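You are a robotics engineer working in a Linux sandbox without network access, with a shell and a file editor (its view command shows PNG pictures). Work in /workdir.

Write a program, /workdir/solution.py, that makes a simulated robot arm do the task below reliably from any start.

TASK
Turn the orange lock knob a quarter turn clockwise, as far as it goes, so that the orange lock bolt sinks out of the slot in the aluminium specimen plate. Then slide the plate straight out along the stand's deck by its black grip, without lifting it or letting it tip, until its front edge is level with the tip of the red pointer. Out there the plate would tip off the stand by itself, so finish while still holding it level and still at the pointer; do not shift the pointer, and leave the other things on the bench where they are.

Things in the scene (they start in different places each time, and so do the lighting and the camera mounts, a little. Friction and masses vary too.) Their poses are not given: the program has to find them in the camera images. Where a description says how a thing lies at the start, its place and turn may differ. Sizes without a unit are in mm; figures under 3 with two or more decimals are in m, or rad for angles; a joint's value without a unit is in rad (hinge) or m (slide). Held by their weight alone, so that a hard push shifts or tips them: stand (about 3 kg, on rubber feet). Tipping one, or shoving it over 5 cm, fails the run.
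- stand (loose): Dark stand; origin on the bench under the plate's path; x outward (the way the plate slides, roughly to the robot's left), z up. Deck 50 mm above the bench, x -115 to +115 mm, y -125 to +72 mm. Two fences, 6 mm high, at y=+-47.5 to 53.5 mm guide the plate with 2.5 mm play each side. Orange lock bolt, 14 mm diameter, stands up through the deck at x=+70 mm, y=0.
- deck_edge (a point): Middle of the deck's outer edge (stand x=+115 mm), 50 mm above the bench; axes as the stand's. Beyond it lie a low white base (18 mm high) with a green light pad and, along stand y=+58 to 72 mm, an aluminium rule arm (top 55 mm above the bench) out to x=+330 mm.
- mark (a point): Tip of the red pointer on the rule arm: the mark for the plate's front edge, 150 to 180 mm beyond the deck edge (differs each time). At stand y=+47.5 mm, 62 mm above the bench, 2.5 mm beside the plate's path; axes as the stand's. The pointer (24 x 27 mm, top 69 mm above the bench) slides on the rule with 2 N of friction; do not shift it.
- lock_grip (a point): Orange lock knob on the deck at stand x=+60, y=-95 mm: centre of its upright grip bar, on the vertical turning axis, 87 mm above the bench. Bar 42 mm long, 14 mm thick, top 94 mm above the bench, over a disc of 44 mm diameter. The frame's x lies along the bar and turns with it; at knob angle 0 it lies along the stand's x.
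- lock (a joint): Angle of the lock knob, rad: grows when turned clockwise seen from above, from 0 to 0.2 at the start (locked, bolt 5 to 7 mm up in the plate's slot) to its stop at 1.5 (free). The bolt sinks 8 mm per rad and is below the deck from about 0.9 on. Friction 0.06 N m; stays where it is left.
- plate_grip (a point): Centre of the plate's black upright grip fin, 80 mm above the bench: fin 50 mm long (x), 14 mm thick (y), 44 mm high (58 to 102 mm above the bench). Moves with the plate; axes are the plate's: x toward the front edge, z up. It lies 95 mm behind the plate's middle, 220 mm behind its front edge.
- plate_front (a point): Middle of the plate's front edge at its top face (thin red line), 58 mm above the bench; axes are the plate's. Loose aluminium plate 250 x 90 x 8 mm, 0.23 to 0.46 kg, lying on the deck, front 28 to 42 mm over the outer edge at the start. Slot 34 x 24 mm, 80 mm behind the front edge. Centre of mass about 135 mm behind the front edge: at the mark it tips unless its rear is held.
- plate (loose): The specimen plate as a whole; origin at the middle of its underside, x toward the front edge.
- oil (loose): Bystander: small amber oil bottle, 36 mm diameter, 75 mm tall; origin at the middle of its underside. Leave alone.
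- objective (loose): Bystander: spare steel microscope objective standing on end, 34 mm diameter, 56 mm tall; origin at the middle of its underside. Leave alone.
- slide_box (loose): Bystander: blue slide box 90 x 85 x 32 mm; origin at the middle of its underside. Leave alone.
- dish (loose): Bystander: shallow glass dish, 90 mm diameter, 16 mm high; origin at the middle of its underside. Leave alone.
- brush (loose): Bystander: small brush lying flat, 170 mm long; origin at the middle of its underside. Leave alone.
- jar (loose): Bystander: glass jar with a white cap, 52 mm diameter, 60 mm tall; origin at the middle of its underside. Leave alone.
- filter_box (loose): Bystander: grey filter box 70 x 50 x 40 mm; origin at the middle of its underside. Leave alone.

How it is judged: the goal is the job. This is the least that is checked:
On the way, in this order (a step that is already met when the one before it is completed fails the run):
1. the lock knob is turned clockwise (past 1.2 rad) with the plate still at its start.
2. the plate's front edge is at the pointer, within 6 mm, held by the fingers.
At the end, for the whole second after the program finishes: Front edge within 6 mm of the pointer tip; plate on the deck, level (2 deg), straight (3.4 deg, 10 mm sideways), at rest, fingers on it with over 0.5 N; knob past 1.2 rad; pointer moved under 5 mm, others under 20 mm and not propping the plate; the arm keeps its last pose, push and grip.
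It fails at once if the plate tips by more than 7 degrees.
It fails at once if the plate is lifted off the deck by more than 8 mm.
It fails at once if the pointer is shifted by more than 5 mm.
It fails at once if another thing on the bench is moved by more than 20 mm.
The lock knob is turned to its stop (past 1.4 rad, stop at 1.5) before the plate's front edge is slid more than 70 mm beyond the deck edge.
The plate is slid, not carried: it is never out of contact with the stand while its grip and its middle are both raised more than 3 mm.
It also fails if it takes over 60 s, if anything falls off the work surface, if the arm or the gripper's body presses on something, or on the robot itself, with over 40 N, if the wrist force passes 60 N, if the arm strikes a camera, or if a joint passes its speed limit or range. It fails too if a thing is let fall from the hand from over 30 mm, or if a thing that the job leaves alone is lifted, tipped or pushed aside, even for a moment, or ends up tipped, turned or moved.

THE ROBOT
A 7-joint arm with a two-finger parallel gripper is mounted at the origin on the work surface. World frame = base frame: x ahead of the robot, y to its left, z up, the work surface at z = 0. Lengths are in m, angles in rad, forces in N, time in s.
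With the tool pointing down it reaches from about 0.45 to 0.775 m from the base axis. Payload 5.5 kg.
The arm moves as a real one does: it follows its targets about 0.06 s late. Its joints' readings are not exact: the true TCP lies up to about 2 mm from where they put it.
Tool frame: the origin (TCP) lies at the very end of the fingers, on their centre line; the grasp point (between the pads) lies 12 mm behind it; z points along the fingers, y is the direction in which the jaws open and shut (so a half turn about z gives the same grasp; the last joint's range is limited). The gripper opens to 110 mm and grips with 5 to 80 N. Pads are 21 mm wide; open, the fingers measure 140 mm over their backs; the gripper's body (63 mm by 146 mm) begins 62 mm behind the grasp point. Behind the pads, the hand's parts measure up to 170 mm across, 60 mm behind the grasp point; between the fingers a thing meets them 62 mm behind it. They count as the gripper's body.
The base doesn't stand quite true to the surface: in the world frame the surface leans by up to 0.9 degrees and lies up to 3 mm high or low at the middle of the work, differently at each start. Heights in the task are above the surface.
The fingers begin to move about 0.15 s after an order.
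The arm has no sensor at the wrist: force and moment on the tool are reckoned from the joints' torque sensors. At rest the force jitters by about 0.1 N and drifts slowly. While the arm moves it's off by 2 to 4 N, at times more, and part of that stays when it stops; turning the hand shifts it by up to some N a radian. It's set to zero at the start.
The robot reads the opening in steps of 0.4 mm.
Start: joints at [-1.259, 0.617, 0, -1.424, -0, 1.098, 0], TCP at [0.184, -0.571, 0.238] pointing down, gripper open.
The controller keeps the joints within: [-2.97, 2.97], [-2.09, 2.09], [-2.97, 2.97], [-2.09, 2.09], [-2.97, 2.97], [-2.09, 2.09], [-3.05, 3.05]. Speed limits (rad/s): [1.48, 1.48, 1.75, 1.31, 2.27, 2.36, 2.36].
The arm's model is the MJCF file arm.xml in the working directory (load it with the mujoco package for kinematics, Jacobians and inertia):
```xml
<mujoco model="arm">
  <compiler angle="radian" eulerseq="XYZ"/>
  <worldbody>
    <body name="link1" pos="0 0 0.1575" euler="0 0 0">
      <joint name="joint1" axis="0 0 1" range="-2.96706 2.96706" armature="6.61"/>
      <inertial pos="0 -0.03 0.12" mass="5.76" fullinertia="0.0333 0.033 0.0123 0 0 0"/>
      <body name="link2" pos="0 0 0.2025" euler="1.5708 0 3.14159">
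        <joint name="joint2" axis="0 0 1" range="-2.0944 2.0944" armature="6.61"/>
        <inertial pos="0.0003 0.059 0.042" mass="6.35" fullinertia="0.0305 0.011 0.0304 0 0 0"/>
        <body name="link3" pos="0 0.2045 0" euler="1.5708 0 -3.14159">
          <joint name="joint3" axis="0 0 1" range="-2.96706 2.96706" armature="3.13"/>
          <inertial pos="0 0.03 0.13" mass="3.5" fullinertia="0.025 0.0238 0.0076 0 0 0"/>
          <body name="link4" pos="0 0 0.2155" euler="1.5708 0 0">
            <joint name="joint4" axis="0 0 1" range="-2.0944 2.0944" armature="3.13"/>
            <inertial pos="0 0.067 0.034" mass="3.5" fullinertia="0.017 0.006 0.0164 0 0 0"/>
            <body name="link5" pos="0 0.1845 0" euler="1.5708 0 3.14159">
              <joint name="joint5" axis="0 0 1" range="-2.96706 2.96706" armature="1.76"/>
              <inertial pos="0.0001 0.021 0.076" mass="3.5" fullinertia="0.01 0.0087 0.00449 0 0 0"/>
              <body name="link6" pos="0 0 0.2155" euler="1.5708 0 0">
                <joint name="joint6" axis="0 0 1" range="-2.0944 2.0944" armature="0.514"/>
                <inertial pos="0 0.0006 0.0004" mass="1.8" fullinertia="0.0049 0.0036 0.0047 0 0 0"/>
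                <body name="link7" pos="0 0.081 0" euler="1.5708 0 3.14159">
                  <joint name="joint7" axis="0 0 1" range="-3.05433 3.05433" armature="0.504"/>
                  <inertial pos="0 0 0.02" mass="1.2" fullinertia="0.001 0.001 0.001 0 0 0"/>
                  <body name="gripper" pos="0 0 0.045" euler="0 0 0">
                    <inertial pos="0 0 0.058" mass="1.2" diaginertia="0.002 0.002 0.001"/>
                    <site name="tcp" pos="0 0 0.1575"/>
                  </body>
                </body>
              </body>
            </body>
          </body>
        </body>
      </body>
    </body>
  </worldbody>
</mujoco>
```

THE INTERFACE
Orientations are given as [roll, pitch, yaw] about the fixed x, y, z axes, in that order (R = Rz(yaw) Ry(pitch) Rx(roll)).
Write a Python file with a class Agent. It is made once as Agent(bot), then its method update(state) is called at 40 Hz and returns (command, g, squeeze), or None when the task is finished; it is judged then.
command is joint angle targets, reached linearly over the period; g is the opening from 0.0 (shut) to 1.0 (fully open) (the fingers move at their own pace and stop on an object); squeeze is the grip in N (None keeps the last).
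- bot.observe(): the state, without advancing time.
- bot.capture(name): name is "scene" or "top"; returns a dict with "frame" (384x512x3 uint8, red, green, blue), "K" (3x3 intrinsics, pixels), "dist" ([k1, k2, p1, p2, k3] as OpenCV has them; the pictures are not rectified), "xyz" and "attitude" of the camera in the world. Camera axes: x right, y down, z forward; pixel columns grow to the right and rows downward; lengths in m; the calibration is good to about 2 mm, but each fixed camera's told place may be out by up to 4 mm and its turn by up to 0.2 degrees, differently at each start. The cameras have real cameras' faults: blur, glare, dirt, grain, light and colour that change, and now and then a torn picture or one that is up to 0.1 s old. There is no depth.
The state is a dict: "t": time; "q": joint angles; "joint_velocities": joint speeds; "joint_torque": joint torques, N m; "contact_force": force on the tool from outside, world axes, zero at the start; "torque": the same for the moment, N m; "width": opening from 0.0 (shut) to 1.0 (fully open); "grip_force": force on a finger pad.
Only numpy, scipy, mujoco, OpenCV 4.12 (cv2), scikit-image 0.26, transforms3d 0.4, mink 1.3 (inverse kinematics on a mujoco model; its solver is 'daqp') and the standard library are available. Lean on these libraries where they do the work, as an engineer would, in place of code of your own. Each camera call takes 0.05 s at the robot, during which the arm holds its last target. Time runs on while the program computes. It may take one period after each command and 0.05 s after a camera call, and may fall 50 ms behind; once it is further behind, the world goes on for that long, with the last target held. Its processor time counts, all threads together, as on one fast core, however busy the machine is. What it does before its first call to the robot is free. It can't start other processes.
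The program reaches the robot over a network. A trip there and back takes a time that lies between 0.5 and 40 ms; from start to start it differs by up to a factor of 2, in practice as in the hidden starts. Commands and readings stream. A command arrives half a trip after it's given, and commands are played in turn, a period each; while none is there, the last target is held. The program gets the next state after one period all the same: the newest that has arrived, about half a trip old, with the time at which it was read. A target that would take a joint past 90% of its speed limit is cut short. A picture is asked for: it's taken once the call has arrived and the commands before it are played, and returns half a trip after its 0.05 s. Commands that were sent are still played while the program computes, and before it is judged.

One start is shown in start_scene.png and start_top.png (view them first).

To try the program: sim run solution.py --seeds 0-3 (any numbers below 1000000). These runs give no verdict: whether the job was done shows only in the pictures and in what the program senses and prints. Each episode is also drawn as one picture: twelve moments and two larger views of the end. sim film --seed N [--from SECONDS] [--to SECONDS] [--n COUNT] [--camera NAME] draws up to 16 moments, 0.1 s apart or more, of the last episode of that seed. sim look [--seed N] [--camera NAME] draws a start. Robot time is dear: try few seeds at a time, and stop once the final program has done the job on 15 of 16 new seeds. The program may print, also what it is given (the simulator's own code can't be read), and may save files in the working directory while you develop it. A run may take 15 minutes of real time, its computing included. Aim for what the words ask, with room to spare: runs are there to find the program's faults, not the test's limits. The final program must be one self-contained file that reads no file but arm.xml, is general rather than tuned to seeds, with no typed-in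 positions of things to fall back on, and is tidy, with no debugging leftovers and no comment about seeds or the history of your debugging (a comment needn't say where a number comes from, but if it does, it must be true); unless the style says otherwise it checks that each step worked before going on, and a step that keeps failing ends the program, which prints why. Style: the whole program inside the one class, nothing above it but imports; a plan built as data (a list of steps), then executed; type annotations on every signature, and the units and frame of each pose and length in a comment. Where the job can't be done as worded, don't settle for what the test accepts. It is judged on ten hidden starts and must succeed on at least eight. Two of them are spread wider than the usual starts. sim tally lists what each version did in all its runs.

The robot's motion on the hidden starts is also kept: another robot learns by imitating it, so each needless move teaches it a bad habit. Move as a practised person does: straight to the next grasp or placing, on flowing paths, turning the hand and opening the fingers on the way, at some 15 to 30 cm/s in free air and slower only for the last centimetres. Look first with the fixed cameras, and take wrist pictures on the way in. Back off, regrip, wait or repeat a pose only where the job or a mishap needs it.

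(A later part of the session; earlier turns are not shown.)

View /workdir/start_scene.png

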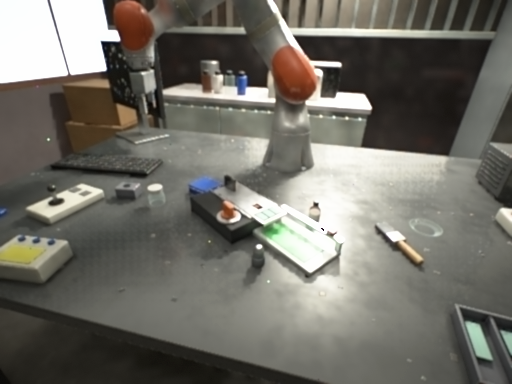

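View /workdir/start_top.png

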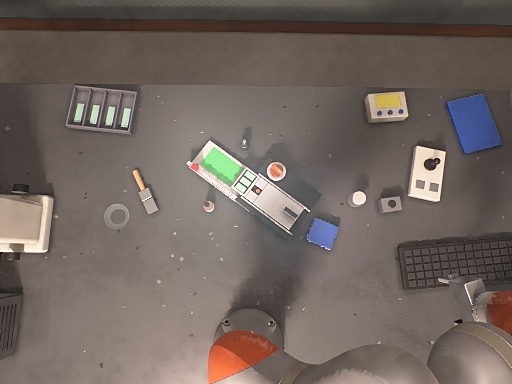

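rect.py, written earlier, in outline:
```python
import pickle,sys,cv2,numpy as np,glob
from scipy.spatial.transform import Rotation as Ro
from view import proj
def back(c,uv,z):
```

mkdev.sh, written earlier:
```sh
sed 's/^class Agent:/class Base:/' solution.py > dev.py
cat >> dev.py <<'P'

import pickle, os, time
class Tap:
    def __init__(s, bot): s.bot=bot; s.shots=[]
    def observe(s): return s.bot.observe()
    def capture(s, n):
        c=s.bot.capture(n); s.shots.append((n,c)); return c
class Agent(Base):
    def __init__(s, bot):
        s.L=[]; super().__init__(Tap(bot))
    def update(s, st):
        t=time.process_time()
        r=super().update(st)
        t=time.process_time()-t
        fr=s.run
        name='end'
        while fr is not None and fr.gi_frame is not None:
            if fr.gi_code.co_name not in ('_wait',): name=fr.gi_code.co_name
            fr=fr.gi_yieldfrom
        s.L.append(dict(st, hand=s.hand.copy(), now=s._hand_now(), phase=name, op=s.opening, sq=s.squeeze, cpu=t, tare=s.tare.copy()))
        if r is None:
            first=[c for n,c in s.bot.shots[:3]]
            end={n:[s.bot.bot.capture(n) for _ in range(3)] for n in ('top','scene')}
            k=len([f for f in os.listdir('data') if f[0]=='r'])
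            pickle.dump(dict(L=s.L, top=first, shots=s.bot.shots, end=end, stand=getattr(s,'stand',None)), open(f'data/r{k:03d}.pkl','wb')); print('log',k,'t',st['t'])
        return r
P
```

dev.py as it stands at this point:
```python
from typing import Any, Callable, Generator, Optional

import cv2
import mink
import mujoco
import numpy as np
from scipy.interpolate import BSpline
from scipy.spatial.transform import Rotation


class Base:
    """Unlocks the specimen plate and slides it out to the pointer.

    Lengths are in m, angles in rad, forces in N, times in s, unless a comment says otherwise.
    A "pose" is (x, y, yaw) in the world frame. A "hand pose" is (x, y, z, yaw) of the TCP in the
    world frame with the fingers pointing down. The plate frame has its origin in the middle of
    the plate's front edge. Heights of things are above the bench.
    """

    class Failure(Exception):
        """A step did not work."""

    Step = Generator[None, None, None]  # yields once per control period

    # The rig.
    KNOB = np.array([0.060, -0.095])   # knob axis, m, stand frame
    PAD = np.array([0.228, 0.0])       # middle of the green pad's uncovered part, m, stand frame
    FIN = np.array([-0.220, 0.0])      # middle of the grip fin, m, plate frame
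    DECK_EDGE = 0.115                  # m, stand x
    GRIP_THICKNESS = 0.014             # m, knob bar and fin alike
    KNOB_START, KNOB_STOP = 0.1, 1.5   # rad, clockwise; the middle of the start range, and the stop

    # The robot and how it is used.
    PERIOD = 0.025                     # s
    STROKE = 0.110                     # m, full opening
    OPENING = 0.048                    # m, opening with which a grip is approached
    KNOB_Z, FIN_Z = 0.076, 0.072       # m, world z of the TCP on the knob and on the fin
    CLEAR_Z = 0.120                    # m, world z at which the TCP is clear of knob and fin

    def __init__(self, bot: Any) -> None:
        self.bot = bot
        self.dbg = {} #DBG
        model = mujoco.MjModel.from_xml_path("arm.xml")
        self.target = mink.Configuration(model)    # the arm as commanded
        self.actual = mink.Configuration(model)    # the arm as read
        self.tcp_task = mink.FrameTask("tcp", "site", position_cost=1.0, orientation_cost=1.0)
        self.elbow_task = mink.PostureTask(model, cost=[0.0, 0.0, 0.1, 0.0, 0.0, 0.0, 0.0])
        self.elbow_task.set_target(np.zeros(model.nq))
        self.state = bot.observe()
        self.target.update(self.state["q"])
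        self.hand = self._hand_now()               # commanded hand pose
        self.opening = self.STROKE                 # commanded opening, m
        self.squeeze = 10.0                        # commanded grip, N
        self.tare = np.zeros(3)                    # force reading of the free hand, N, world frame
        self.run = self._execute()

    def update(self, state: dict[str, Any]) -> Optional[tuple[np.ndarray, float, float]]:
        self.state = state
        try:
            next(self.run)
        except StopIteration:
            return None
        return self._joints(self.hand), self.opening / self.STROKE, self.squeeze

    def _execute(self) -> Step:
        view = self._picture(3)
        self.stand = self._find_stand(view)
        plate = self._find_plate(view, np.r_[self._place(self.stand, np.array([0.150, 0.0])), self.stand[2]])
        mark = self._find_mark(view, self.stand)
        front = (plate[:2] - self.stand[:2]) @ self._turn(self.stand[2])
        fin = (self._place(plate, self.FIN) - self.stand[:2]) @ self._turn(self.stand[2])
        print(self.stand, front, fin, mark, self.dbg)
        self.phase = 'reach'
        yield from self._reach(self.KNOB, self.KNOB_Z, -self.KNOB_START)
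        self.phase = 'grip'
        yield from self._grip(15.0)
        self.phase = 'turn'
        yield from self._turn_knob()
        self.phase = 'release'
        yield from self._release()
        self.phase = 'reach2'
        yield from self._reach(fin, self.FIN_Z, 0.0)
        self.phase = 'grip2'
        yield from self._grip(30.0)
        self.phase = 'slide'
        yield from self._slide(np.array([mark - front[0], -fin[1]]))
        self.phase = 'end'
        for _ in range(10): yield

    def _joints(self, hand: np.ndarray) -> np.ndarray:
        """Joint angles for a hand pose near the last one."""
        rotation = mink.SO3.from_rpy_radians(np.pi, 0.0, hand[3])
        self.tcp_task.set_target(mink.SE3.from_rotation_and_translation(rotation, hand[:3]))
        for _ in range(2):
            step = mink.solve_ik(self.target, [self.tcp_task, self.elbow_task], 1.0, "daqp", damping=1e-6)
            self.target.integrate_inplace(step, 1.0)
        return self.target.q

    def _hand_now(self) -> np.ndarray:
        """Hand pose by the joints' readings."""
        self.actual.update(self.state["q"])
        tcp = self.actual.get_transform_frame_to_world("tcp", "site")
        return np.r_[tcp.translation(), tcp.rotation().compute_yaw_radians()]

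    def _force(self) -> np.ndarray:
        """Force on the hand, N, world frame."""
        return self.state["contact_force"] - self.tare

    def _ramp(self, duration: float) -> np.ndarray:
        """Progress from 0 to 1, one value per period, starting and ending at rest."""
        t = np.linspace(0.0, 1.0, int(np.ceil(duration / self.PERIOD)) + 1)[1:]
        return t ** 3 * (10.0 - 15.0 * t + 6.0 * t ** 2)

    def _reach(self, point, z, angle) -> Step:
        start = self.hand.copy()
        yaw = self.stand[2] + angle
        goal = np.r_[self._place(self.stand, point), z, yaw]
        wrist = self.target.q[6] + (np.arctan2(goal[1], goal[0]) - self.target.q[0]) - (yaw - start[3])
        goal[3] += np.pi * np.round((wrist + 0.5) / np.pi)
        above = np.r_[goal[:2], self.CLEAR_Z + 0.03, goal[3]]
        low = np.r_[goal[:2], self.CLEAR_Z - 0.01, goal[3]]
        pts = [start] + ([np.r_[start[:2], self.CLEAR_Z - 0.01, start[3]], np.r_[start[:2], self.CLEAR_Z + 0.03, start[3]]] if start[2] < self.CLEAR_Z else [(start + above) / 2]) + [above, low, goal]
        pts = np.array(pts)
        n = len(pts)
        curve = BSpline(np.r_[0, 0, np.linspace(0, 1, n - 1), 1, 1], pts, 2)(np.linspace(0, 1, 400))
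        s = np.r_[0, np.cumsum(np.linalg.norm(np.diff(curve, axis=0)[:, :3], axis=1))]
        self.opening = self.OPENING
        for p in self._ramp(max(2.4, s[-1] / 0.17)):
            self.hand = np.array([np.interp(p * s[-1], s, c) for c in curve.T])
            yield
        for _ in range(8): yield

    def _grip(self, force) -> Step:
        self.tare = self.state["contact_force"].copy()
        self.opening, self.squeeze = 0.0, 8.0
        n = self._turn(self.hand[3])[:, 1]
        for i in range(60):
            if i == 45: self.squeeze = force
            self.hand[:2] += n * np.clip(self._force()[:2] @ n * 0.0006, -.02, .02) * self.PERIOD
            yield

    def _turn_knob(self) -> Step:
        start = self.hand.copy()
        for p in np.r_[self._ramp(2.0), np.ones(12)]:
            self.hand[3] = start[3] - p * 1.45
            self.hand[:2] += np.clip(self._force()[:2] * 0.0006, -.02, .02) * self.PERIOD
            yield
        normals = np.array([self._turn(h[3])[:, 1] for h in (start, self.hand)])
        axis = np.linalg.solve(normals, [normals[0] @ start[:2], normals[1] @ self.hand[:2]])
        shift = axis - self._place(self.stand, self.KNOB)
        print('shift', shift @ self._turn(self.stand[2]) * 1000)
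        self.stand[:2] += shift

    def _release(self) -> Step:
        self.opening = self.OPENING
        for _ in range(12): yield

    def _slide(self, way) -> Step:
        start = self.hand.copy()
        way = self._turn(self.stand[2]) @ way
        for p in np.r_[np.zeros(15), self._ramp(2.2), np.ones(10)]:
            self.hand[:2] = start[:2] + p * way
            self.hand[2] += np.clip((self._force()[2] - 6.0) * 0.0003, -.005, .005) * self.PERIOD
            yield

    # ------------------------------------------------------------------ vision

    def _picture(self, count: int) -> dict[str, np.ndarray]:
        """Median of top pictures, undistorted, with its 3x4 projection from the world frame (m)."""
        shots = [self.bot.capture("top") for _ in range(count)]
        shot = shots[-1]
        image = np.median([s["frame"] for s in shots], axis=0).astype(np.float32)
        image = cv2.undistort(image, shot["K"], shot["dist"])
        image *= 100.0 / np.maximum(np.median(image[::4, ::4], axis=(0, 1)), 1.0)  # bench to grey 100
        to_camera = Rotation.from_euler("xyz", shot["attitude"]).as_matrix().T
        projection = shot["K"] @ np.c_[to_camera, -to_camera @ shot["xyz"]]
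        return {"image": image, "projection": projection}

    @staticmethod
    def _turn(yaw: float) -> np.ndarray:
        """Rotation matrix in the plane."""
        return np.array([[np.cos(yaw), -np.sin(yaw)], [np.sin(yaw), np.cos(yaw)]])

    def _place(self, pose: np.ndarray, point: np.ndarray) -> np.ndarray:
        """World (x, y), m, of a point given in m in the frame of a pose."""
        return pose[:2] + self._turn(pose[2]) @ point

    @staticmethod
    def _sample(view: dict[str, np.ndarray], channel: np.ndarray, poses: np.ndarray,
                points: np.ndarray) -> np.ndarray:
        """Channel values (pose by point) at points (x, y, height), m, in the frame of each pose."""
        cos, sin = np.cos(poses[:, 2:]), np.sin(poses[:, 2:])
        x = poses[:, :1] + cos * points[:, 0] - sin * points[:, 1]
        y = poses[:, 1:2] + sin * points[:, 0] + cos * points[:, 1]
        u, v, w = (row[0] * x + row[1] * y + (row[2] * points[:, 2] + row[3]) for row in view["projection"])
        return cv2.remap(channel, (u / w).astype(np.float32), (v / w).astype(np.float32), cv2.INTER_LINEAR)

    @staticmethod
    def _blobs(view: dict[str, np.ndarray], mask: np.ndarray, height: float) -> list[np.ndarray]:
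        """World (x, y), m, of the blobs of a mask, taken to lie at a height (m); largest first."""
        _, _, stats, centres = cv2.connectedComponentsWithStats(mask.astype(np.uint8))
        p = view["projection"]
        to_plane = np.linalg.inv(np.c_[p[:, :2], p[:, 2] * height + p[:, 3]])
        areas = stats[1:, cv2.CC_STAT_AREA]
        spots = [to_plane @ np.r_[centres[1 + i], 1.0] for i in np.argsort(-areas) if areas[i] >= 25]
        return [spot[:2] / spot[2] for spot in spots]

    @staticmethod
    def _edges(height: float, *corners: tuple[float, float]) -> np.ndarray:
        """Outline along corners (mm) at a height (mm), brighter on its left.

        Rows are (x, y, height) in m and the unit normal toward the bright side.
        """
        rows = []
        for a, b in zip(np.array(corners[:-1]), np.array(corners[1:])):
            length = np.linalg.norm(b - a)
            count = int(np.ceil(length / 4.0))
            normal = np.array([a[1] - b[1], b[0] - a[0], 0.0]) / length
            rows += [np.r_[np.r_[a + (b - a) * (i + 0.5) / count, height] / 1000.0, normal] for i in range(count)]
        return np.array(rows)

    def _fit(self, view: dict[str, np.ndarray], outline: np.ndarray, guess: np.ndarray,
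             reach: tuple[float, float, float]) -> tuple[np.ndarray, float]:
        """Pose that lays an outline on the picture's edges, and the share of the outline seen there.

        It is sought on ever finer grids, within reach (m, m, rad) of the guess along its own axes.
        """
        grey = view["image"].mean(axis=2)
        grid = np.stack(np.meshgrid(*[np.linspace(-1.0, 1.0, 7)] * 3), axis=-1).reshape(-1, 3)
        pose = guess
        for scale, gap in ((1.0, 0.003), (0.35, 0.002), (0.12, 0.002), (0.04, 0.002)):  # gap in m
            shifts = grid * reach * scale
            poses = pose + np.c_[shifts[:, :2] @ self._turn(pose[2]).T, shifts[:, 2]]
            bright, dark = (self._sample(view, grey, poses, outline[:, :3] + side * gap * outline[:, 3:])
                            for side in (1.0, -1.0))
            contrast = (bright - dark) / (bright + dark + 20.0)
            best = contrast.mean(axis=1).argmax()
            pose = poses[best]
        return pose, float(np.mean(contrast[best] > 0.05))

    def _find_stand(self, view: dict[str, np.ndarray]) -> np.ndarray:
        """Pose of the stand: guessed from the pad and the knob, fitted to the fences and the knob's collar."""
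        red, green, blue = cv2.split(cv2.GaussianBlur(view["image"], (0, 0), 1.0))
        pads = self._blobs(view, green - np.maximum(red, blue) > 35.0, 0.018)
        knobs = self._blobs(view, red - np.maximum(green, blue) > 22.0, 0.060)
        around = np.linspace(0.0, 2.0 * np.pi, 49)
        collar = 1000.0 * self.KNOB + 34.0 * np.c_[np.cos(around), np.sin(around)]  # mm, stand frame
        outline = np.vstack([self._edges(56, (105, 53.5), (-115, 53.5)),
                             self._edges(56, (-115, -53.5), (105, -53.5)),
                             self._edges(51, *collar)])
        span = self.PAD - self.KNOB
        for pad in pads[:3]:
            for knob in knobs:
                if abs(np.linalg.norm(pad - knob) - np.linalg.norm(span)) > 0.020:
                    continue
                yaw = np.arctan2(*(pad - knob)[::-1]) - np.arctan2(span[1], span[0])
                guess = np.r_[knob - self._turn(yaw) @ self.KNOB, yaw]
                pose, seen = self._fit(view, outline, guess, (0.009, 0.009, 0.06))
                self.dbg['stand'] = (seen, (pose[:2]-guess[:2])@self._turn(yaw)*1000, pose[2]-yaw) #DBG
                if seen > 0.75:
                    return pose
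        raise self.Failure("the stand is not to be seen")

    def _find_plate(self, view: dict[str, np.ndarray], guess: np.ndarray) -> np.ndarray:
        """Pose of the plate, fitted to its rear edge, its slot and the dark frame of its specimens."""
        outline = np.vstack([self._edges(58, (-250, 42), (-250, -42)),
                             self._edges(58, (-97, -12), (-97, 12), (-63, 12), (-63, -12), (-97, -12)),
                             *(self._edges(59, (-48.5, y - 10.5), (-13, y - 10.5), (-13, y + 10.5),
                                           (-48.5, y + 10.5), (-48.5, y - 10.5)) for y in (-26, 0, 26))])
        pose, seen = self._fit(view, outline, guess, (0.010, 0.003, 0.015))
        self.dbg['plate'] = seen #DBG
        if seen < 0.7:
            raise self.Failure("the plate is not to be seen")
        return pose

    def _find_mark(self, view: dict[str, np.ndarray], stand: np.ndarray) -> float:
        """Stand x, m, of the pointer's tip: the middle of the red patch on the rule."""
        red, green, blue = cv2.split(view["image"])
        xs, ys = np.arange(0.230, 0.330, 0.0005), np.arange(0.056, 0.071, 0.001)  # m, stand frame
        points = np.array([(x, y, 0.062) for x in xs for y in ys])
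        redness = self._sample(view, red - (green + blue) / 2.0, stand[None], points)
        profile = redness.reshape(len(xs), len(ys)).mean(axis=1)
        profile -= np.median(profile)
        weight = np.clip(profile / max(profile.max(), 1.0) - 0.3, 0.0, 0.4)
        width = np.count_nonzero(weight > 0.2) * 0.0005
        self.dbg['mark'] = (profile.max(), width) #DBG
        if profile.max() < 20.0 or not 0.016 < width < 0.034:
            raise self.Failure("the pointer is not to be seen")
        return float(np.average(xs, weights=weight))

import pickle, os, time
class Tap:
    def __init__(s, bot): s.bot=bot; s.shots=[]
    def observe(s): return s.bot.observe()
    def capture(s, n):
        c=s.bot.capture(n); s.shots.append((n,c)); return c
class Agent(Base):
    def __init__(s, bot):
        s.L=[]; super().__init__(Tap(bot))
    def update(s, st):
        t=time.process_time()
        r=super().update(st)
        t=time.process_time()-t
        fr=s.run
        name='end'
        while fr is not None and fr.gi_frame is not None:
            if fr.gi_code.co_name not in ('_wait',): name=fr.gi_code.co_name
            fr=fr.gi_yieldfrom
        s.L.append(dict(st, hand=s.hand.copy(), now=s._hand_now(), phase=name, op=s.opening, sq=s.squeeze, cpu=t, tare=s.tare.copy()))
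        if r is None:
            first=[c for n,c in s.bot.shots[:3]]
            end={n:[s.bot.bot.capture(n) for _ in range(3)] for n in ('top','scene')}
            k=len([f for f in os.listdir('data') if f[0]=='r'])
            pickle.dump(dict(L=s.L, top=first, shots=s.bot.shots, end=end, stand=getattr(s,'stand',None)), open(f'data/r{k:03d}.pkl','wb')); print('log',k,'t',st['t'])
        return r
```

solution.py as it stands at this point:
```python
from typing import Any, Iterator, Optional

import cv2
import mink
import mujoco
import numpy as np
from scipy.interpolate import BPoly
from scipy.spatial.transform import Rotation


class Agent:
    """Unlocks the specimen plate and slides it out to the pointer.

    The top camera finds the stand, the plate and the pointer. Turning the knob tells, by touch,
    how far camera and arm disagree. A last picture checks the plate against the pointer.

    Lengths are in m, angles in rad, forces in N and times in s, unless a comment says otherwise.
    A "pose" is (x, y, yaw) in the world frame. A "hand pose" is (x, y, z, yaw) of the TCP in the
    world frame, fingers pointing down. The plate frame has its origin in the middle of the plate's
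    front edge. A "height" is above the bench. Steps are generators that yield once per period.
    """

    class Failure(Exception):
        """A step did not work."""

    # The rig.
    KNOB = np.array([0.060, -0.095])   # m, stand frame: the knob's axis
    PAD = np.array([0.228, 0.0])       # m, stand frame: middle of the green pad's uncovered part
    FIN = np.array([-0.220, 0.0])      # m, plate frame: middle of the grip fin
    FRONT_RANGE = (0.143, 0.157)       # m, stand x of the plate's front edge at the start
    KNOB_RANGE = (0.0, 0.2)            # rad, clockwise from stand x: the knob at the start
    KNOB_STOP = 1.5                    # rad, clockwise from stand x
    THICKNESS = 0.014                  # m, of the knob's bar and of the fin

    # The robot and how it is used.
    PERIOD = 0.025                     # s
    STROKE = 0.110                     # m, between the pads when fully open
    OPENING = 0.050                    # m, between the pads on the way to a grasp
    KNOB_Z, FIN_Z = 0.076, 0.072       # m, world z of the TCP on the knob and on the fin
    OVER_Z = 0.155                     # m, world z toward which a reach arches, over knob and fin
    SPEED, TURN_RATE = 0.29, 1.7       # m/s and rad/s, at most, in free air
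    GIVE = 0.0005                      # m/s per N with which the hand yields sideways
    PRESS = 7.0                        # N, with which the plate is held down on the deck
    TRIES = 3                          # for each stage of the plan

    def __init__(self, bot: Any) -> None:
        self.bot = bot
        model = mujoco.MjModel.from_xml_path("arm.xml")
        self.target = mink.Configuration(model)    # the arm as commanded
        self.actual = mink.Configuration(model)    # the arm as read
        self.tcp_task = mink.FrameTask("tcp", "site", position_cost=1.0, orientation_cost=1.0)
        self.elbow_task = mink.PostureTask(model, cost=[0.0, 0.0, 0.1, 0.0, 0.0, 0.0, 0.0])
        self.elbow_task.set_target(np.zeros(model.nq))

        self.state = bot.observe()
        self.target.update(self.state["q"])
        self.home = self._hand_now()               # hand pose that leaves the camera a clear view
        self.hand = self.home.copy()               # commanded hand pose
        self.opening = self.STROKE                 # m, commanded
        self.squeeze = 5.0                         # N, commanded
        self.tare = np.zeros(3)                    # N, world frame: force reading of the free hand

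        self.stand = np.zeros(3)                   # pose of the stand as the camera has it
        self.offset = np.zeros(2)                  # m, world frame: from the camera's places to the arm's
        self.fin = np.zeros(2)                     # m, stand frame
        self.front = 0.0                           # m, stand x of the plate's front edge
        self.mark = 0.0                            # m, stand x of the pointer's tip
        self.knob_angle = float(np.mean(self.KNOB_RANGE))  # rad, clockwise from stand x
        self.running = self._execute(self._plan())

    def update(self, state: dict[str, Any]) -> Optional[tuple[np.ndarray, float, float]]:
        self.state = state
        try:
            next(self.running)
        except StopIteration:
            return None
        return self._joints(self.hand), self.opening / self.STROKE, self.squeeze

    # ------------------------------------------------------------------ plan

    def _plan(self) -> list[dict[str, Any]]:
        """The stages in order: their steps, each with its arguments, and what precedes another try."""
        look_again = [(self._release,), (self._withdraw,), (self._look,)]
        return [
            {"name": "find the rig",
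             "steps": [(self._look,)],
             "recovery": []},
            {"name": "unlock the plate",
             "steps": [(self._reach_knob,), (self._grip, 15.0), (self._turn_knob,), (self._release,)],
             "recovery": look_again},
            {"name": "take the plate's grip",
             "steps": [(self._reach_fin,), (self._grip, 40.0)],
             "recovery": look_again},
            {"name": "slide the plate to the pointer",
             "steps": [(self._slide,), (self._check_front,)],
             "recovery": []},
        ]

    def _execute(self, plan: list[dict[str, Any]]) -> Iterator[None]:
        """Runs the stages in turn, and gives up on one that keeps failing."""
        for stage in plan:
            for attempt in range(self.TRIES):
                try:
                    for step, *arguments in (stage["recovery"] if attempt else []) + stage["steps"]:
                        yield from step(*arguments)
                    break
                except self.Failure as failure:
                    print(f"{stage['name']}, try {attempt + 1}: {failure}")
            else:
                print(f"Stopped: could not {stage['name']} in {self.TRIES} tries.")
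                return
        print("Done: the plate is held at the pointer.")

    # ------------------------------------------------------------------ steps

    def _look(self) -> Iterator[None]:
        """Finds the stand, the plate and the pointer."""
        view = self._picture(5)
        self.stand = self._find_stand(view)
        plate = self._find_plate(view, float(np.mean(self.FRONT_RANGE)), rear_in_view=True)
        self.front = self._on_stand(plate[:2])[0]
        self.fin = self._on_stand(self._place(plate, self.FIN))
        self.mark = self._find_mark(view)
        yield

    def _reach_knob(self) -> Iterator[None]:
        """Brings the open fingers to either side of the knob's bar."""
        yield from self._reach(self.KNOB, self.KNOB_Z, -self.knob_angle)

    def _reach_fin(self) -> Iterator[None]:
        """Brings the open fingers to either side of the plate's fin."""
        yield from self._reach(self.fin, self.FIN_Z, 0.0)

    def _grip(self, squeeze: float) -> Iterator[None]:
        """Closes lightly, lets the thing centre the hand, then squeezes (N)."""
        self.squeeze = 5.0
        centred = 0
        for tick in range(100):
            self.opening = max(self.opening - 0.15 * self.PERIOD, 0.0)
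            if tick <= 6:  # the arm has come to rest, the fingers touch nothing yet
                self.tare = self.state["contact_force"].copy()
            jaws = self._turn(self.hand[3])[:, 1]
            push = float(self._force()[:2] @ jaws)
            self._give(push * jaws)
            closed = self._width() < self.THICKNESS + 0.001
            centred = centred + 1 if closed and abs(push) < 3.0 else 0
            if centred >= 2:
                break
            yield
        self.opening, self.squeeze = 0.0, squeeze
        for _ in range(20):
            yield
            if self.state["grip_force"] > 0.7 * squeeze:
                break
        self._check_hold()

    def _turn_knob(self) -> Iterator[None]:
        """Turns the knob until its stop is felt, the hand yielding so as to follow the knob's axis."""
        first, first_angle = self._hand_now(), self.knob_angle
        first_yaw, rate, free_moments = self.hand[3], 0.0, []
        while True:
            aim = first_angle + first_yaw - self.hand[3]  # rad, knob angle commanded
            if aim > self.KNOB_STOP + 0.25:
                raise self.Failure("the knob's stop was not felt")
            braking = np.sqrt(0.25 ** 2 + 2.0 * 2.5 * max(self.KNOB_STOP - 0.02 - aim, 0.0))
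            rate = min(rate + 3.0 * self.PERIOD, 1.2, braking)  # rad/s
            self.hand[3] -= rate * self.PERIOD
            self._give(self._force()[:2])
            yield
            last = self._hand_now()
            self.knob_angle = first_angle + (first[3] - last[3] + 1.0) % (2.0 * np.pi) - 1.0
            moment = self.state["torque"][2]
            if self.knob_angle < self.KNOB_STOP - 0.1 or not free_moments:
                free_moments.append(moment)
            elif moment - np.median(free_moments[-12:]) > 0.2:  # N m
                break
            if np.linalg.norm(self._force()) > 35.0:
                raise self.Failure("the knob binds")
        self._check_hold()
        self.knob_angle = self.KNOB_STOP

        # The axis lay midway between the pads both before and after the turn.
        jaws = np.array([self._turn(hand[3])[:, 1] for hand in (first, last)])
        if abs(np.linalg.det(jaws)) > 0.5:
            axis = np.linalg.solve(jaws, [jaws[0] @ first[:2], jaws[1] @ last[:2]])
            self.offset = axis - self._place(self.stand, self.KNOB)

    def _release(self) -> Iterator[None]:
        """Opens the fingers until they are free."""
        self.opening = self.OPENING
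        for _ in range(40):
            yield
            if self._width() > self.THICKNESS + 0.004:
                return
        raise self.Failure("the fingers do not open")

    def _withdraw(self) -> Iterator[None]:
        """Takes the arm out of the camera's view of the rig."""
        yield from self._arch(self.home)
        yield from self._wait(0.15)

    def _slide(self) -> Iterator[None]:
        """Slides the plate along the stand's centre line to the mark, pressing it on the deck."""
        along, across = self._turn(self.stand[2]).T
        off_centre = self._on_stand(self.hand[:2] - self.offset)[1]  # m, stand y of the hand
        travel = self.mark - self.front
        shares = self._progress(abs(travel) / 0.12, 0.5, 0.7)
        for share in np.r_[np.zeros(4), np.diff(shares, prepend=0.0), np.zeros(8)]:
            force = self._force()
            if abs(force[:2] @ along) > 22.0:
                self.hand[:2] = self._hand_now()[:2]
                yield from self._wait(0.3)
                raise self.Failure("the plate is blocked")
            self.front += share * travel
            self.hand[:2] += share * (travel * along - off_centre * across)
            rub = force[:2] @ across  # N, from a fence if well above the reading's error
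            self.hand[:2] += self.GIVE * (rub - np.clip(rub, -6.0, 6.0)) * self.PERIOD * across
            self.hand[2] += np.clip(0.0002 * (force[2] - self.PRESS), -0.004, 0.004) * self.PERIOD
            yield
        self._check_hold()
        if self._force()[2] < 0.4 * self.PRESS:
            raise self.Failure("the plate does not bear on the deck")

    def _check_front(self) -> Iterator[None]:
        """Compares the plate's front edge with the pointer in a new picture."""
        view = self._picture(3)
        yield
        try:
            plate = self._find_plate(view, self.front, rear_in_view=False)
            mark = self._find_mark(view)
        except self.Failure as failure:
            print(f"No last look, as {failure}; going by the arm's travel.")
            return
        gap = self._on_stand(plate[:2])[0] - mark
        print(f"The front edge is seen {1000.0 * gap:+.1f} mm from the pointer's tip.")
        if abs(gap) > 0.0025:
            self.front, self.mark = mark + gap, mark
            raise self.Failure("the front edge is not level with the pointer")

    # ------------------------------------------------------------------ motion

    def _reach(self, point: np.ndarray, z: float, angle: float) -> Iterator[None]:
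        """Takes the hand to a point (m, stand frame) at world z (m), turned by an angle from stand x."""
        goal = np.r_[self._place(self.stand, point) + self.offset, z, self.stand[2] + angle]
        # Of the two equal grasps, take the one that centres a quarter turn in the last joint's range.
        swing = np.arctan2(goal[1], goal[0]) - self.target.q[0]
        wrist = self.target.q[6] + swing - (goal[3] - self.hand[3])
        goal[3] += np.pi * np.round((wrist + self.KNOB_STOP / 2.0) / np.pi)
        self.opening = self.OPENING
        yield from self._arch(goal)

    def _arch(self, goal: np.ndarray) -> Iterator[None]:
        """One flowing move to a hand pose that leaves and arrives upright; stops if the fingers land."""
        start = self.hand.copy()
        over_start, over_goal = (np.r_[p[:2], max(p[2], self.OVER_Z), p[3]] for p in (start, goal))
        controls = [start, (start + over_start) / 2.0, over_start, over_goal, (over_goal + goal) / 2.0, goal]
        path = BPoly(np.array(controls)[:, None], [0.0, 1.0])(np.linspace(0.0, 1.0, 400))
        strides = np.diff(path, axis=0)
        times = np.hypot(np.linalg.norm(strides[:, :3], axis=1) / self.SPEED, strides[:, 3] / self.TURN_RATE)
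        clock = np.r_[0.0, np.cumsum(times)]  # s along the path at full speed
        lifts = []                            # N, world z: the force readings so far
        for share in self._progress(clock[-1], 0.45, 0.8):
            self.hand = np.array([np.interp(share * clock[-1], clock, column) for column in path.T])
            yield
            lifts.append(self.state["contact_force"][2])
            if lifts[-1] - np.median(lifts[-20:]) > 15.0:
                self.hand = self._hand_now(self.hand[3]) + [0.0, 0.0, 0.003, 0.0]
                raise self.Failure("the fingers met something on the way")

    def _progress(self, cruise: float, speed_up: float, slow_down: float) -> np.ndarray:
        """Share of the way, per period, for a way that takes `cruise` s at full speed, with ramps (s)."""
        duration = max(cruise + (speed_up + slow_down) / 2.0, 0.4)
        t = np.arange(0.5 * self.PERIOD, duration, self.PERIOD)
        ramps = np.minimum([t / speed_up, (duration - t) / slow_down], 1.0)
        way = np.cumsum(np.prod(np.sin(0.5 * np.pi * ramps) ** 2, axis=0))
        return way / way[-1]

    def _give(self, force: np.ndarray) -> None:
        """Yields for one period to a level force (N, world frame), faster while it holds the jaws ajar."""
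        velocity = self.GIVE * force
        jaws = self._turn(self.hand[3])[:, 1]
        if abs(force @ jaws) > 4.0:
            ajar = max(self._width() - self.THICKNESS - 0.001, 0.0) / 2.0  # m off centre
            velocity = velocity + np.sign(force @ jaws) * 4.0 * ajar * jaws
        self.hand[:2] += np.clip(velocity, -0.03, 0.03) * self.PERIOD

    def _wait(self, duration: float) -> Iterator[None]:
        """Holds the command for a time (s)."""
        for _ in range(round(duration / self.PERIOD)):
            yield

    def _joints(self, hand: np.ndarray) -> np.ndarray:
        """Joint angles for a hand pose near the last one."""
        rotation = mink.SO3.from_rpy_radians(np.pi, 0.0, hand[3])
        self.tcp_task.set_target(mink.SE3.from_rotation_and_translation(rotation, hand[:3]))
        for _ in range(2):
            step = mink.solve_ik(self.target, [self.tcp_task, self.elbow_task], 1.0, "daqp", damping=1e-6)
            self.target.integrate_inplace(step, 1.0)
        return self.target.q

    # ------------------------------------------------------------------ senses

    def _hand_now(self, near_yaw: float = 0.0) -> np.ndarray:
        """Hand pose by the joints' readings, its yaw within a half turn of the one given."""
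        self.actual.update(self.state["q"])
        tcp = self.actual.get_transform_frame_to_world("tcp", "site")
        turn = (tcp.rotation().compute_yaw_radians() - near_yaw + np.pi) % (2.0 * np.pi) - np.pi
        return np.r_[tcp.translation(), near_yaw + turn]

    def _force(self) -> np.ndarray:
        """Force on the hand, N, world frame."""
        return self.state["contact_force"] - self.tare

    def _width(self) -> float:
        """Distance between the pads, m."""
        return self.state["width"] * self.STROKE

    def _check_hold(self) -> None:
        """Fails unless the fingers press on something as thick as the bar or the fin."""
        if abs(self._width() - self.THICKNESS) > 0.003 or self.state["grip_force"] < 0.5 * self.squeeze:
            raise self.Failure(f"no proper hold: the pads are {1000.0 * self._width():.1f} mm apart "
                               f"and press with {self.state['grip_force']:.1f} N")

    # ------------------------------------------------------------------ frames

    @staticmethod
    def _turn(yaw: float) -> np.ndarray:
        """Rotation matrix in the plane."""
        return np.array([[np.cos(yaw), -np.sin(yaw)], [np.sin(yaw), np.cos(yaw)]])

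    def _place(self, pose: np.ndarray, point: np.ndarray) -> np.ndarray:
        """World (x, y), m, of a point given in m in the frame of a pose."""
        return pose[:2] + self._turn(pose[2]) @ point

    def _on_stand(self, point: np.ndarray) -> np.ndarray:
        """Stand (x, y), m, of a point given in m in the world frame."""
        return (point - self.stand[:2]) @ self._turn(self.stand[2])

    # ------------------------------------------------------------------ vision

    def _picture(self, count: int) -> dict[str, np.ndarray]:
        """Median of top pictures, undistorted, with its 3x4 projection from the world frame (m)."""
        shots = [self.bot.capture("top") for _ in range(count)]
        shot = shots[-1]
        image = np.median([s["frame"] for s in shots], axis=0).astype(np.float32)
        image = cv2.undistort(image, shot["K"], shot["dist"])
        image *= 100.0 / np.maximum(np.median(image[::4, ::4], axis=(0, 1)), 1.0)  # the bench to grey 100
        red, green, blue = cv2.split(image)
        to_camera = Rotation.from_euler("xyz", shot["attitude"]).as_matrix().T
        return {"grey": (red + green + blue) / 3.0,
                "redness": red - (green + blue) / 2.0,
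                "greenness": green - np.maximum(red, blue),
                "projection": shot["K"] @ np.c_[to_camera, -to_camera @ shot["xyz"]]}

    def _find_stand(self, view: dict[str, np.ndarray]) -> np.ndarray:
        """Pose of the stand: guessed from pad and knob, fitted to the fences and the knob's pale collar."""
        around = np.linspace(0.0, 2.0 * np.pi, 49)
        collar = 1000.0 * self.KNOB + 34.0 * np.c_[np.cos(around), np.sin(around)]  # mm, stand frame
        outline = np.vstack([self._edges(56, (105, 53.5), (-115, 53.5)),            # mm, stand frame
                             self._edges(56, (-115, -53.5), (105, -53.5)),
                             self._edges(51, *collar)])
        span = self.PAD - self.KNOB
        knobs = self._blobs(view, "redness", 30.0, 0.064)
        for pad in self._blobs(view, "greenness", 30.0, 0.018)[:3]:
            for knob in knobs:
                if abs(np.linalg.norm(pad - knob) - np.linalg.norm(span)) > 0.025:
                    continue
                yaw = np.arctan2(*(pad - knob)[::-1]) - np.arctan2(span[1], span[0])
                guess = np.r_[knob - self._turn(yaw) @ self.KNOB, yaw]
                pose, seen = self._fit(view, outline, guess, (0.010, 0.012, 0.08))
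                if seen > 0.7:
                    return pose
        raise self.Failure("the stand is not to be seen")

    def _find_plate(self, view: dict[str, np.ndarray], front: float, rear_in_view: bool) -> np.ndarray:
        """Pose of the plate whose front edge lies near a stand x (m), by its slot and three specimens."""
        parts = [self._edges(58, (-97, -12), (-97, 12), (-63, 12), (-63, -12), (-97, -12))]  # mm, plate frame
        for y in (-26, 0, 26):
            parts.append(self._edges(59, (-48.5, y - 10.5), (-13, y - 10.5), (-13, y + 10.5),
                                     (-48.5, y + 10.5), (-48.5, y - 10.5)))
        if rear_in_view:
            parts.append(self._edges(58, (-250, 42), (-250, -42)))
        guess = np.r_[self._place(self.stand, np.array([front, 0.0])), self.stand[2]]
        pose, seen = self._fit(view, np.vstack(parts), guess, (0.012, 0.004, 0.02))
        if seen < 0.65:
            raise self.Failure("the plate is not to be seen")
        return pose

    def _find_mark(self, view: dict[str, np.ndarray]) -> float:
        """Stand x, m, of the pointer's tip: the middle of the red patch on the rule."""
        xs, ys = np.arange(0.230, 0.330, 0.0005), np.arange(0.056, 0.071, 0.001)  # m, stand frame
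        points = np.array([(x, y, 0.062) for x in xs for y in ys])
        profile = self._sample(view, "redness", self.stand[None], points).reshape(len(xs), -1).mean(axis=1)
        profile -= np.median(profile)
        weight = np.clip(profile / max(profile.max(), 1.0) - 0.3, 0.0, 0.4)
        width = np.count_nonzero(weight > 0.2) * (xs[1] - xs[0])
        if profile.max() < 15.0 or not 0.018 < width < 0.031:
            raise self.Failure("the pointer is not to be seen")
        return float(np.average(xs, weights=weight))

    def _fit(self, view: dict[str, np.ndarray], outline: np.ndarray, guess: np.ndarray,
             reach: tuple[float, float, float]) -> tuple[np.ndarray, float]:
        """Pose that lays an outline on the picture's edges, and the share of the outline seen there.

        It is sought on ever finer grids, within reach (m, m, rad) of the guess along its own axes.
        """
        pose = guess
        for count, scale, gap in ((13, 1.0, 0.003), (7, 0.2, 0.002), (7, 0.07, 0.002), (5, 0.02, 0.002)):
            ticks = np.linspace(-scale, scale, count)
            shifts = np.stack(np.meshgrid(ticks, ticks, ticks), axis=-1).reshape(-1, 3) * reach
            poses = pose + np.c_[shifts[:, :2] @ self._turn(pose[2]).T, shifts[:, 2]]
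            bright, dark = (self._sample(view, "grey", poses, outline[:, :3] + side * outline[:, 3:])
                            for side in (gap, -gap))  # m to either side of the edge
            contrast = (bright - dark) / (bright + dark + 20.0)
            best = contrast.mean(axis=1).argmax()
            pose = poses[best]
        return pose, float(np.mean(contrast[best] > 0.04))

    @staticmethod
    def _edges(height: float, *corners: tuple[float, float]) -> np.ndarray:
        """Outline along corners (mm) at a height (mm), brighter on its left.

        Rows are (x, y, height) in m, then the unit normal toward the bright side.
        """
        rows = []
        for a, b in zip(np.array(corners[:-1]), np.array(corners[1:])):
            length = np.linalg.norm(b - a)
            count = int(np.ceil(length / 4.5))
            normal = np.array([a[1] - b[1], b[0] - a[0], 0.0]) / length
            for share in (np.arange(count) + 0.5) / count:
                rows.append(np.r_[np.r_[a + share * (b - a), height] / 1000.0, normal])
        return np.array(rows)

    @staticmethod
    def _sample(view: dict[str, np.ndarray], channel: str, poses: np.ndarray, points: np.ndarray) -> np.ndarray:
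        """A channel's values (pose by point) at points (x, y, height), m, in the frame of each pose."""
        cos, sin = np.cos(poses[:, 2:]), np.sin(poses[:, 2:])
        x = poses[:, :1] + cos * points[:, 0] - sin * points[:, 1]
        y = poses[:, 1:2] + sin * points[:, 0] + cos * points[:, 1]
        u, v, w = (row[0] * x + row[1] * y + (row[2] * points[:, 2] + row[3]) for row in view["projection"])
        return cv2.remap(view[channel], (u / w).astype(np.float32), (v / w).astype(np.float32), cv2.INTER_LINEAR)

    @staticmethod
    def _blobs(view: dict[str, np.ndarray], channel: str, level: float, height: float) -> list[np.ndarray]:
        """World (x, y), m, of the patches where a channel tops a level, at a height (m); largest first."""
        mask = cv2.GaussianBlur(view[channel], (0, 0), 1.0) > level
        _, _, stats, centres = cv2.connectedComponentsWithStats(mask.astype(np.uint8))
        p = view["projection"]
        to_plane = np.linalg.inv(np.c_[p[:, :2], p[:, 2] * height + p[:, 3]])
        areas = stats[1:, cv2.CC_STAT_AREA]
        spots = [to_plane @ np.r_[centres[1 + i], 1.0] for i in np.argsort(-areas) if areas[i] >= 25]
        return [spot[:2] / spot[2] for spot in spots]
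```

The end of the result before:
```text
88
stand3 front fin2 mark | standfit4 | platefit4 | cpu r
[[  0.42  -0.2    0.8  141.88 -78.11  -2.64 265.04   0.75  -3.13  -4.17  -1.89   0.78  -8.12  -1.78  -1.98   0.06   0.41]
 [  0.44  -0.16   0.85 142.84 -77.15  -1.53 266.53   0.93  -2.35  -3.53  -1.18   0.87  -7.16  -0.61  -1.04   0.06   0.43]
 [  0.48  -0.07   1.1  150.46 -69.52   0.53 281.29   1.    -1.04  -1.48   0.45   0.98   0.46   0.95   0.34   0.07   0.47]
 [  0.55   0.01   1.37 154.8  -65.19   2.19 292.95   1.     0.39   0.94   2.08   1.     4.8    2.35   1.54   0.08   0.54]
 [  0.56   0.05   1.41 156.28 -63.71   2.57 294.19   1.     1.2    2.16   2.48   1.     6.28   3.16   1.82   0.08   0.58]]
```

```bash
cd /workdir; python - <<'E'
s=open('solution.py').read()
s=s.replace('''"arm.xml")
''','''"arm.xml")
        model.jnt_range[:] *= 0.99                 # keeps clear of the joints' ends
''',1).replace("orientation_cost=1.0","orientation_cost=0.05")
open('solution.py','w').write(s)
s=open('mkdev.sh').read()
s=s.replace("stand=getattr(s,'stand',None))","stand=s.stand, offset=s.offset, mark=s.mark, fin=s.fin)").replace("k=len([f for f in os.listdir('data') if f[0]=='r'])","k=int(abs(first[0]['xyz'][0]*1e7))%1000").replace("print('log',k,'t',st['t'])","print('log',k,'t',st['t'],'stand',s.stand.round(3),'offset',(s.offset@s._turn(s.stand[2])*1000).round(1))")
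open('mkdev.sh','w').write(s)
E
cat > summ.py <<'E'
import pickle,sys,numpy as np,cv2,itertools
from rect import rect
np.set_printoptions(suppress=True,precision=1,linewidth=220)
T=[]
for k in sys.argv[1:]:
    d=pickle.load(open(f'data/r{int(k):03d}.pkl','rb')); st=d['stand']; c,s=np.cos(st[2]),np.sin(st[2]); R=np.array([[c,-s,0],[s,c,0],[0,0,1]])
    out=[]
    for ph,g in itertools.groupby(d['L'],lambda l:l['phase']):
        g=list(g); F=np.array([(l['contact_force']-l['tare'])@R for l in g])
        x=f"{ph}:{len(g)*.025:.2f}s"
        if ph in('_grip','_turn_knob'): x+=f" F{np.linalg.norm(F[7:,:2],axis=1).max():.0f}"
        if ph=='_turn_knob': x+=f" stop{(st[2]-g[-1]['now'][3])%np.pi:.2f} w{max(l['width'] for l in g)*110:.1f}"
        if ph=='_slide': x+=f" Fx{F[:,0].min():.0f} Fy{F[:,1].min():.0f}/{F[:,1].max():.0f} Fz{F[12:,2].min():.0f}/{F[:,2].max():.0f}/{F[-1,2]:.0f} dz{(g[-1]['now'][2]-g[0]['now'][2])*1000:.1f}"
        out.append(x)
    print(k,' '.join(out),'q4',round(min(l['q'][3] for l in d['L']),2))
    ims=[]
    p=np.r_[st[:2]+R[:2,:2]@[d['mark'],0],st[2]]
    for l in (d['top'],d['end']['top']):
        im=np.mean([x['frame'] for x in l],0).astype(np.uint8)
        r=rect(l[0],im,p,.060,(-.06,.03),(-.06,.085),s=1/2700)[:390,:242].copy()
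        for x in (-6,0,6):
            u=int((60+x)*2.7); cv2.line(r,(u,0),(u,25),(255,255,0)); cv2.line(r,(u,370),(u,390),(255,255,0))
        ims.append(r)
    cv2.putText(ims[0],k,(5,20),0,.7,(255,0,255),2); T.append(np.hstack(ims))
while len(T)%4: T.append(T[0]*0)
cv2.imwrite('pics/end.png',np.vstack([np.hstack(T[i:i+4]) for i in range(0,len(T),4)])[...,::-1])
E
sh mkdev.sh; sim run dev.py --seeds 1-4 | tee out.txt; python summ.py $(awk '$1=="log"{print $2}' out.txt)
```

View /workdir/pics/end.png

```text
seed 1: stopped at 0.36 s: the program stopped with an error, or used up its computing time (0.36 s)
  peaks (forces smoothed over 0.04 s; joint_speed as a share of its limit): {'wrist_N': 0.03, 'joint_speed': 0.0}
  printed:
    Traceback (most recent call last):
      File "/workdir/dev.py", line 468, in update
        fr=s.run
           ^^^^^
    AttributeError: 'Agent' object has no attribute 'run'
seed 2: stopped at 0.33 s: the program stopped with an error, or used up its computing time (0.33 s)
  peaks (forces smoothed over 0.04 s; joint_speed as a share of its limit): {'wrist_N': 0.02, 'joint_speed': 0.0}
  printed:
    Traceback (most recent call last):
      File "/workdir/dev.py", line 468, in update
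        fr=s.run
           ^^^^^
    AttributeError: 'Agent' object has no attribute 'run'
seed 3: stopped at 0.33 s: the program stopped with an error, or used up its computing time (0.33 s)
  peaks (forces smoothed over 0.04 s; joint_speed as a share of its limit): {'wrist_N': 0.02, 'joint_speed': 0.0}
  printed:
    Traceback (most recent call last):
      File "/workdir/dev.py", line 468, in update
        fr=s.run
           ^^^^^
    AttributeError: 'Agent' object has no attribute 'run'
seed 4: stopped at 0.32 s: the program stopped with an error, or used up its computing time (0.32 s)
  peaks (forces smoothed over 0.04 s; joint_speed as a share of its limit): {'wrist_N': 0.02, 'joint_speed': 0.0}
  printed:
    Traceback (most recent call last):
      File "/workdir/dev.py", line 468, in update
        fr=s.run
           ^^^^^
    AttributeError: 'Agent' object has no attribute 'run'
4 run
Traceback (most recent call last):
  File "/workdir/summ.py", line 26, in <module>
    cv2.imwrite('pics/end.png',np.vstack([np.hstack(T[i:i+4]) for i in range(0,len(T),4)])[...,::-1])
                               ~~~~~~~~~^^^^^^^^^^^^^^^^^^^^^^^^^^^^^^^^^^^^^^^^^^^^^^^^^^
ValueError: need at least one array to concatenate
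```

```text
The path /workdir/pics/end.png does not exist. Please provide a valid path.
```

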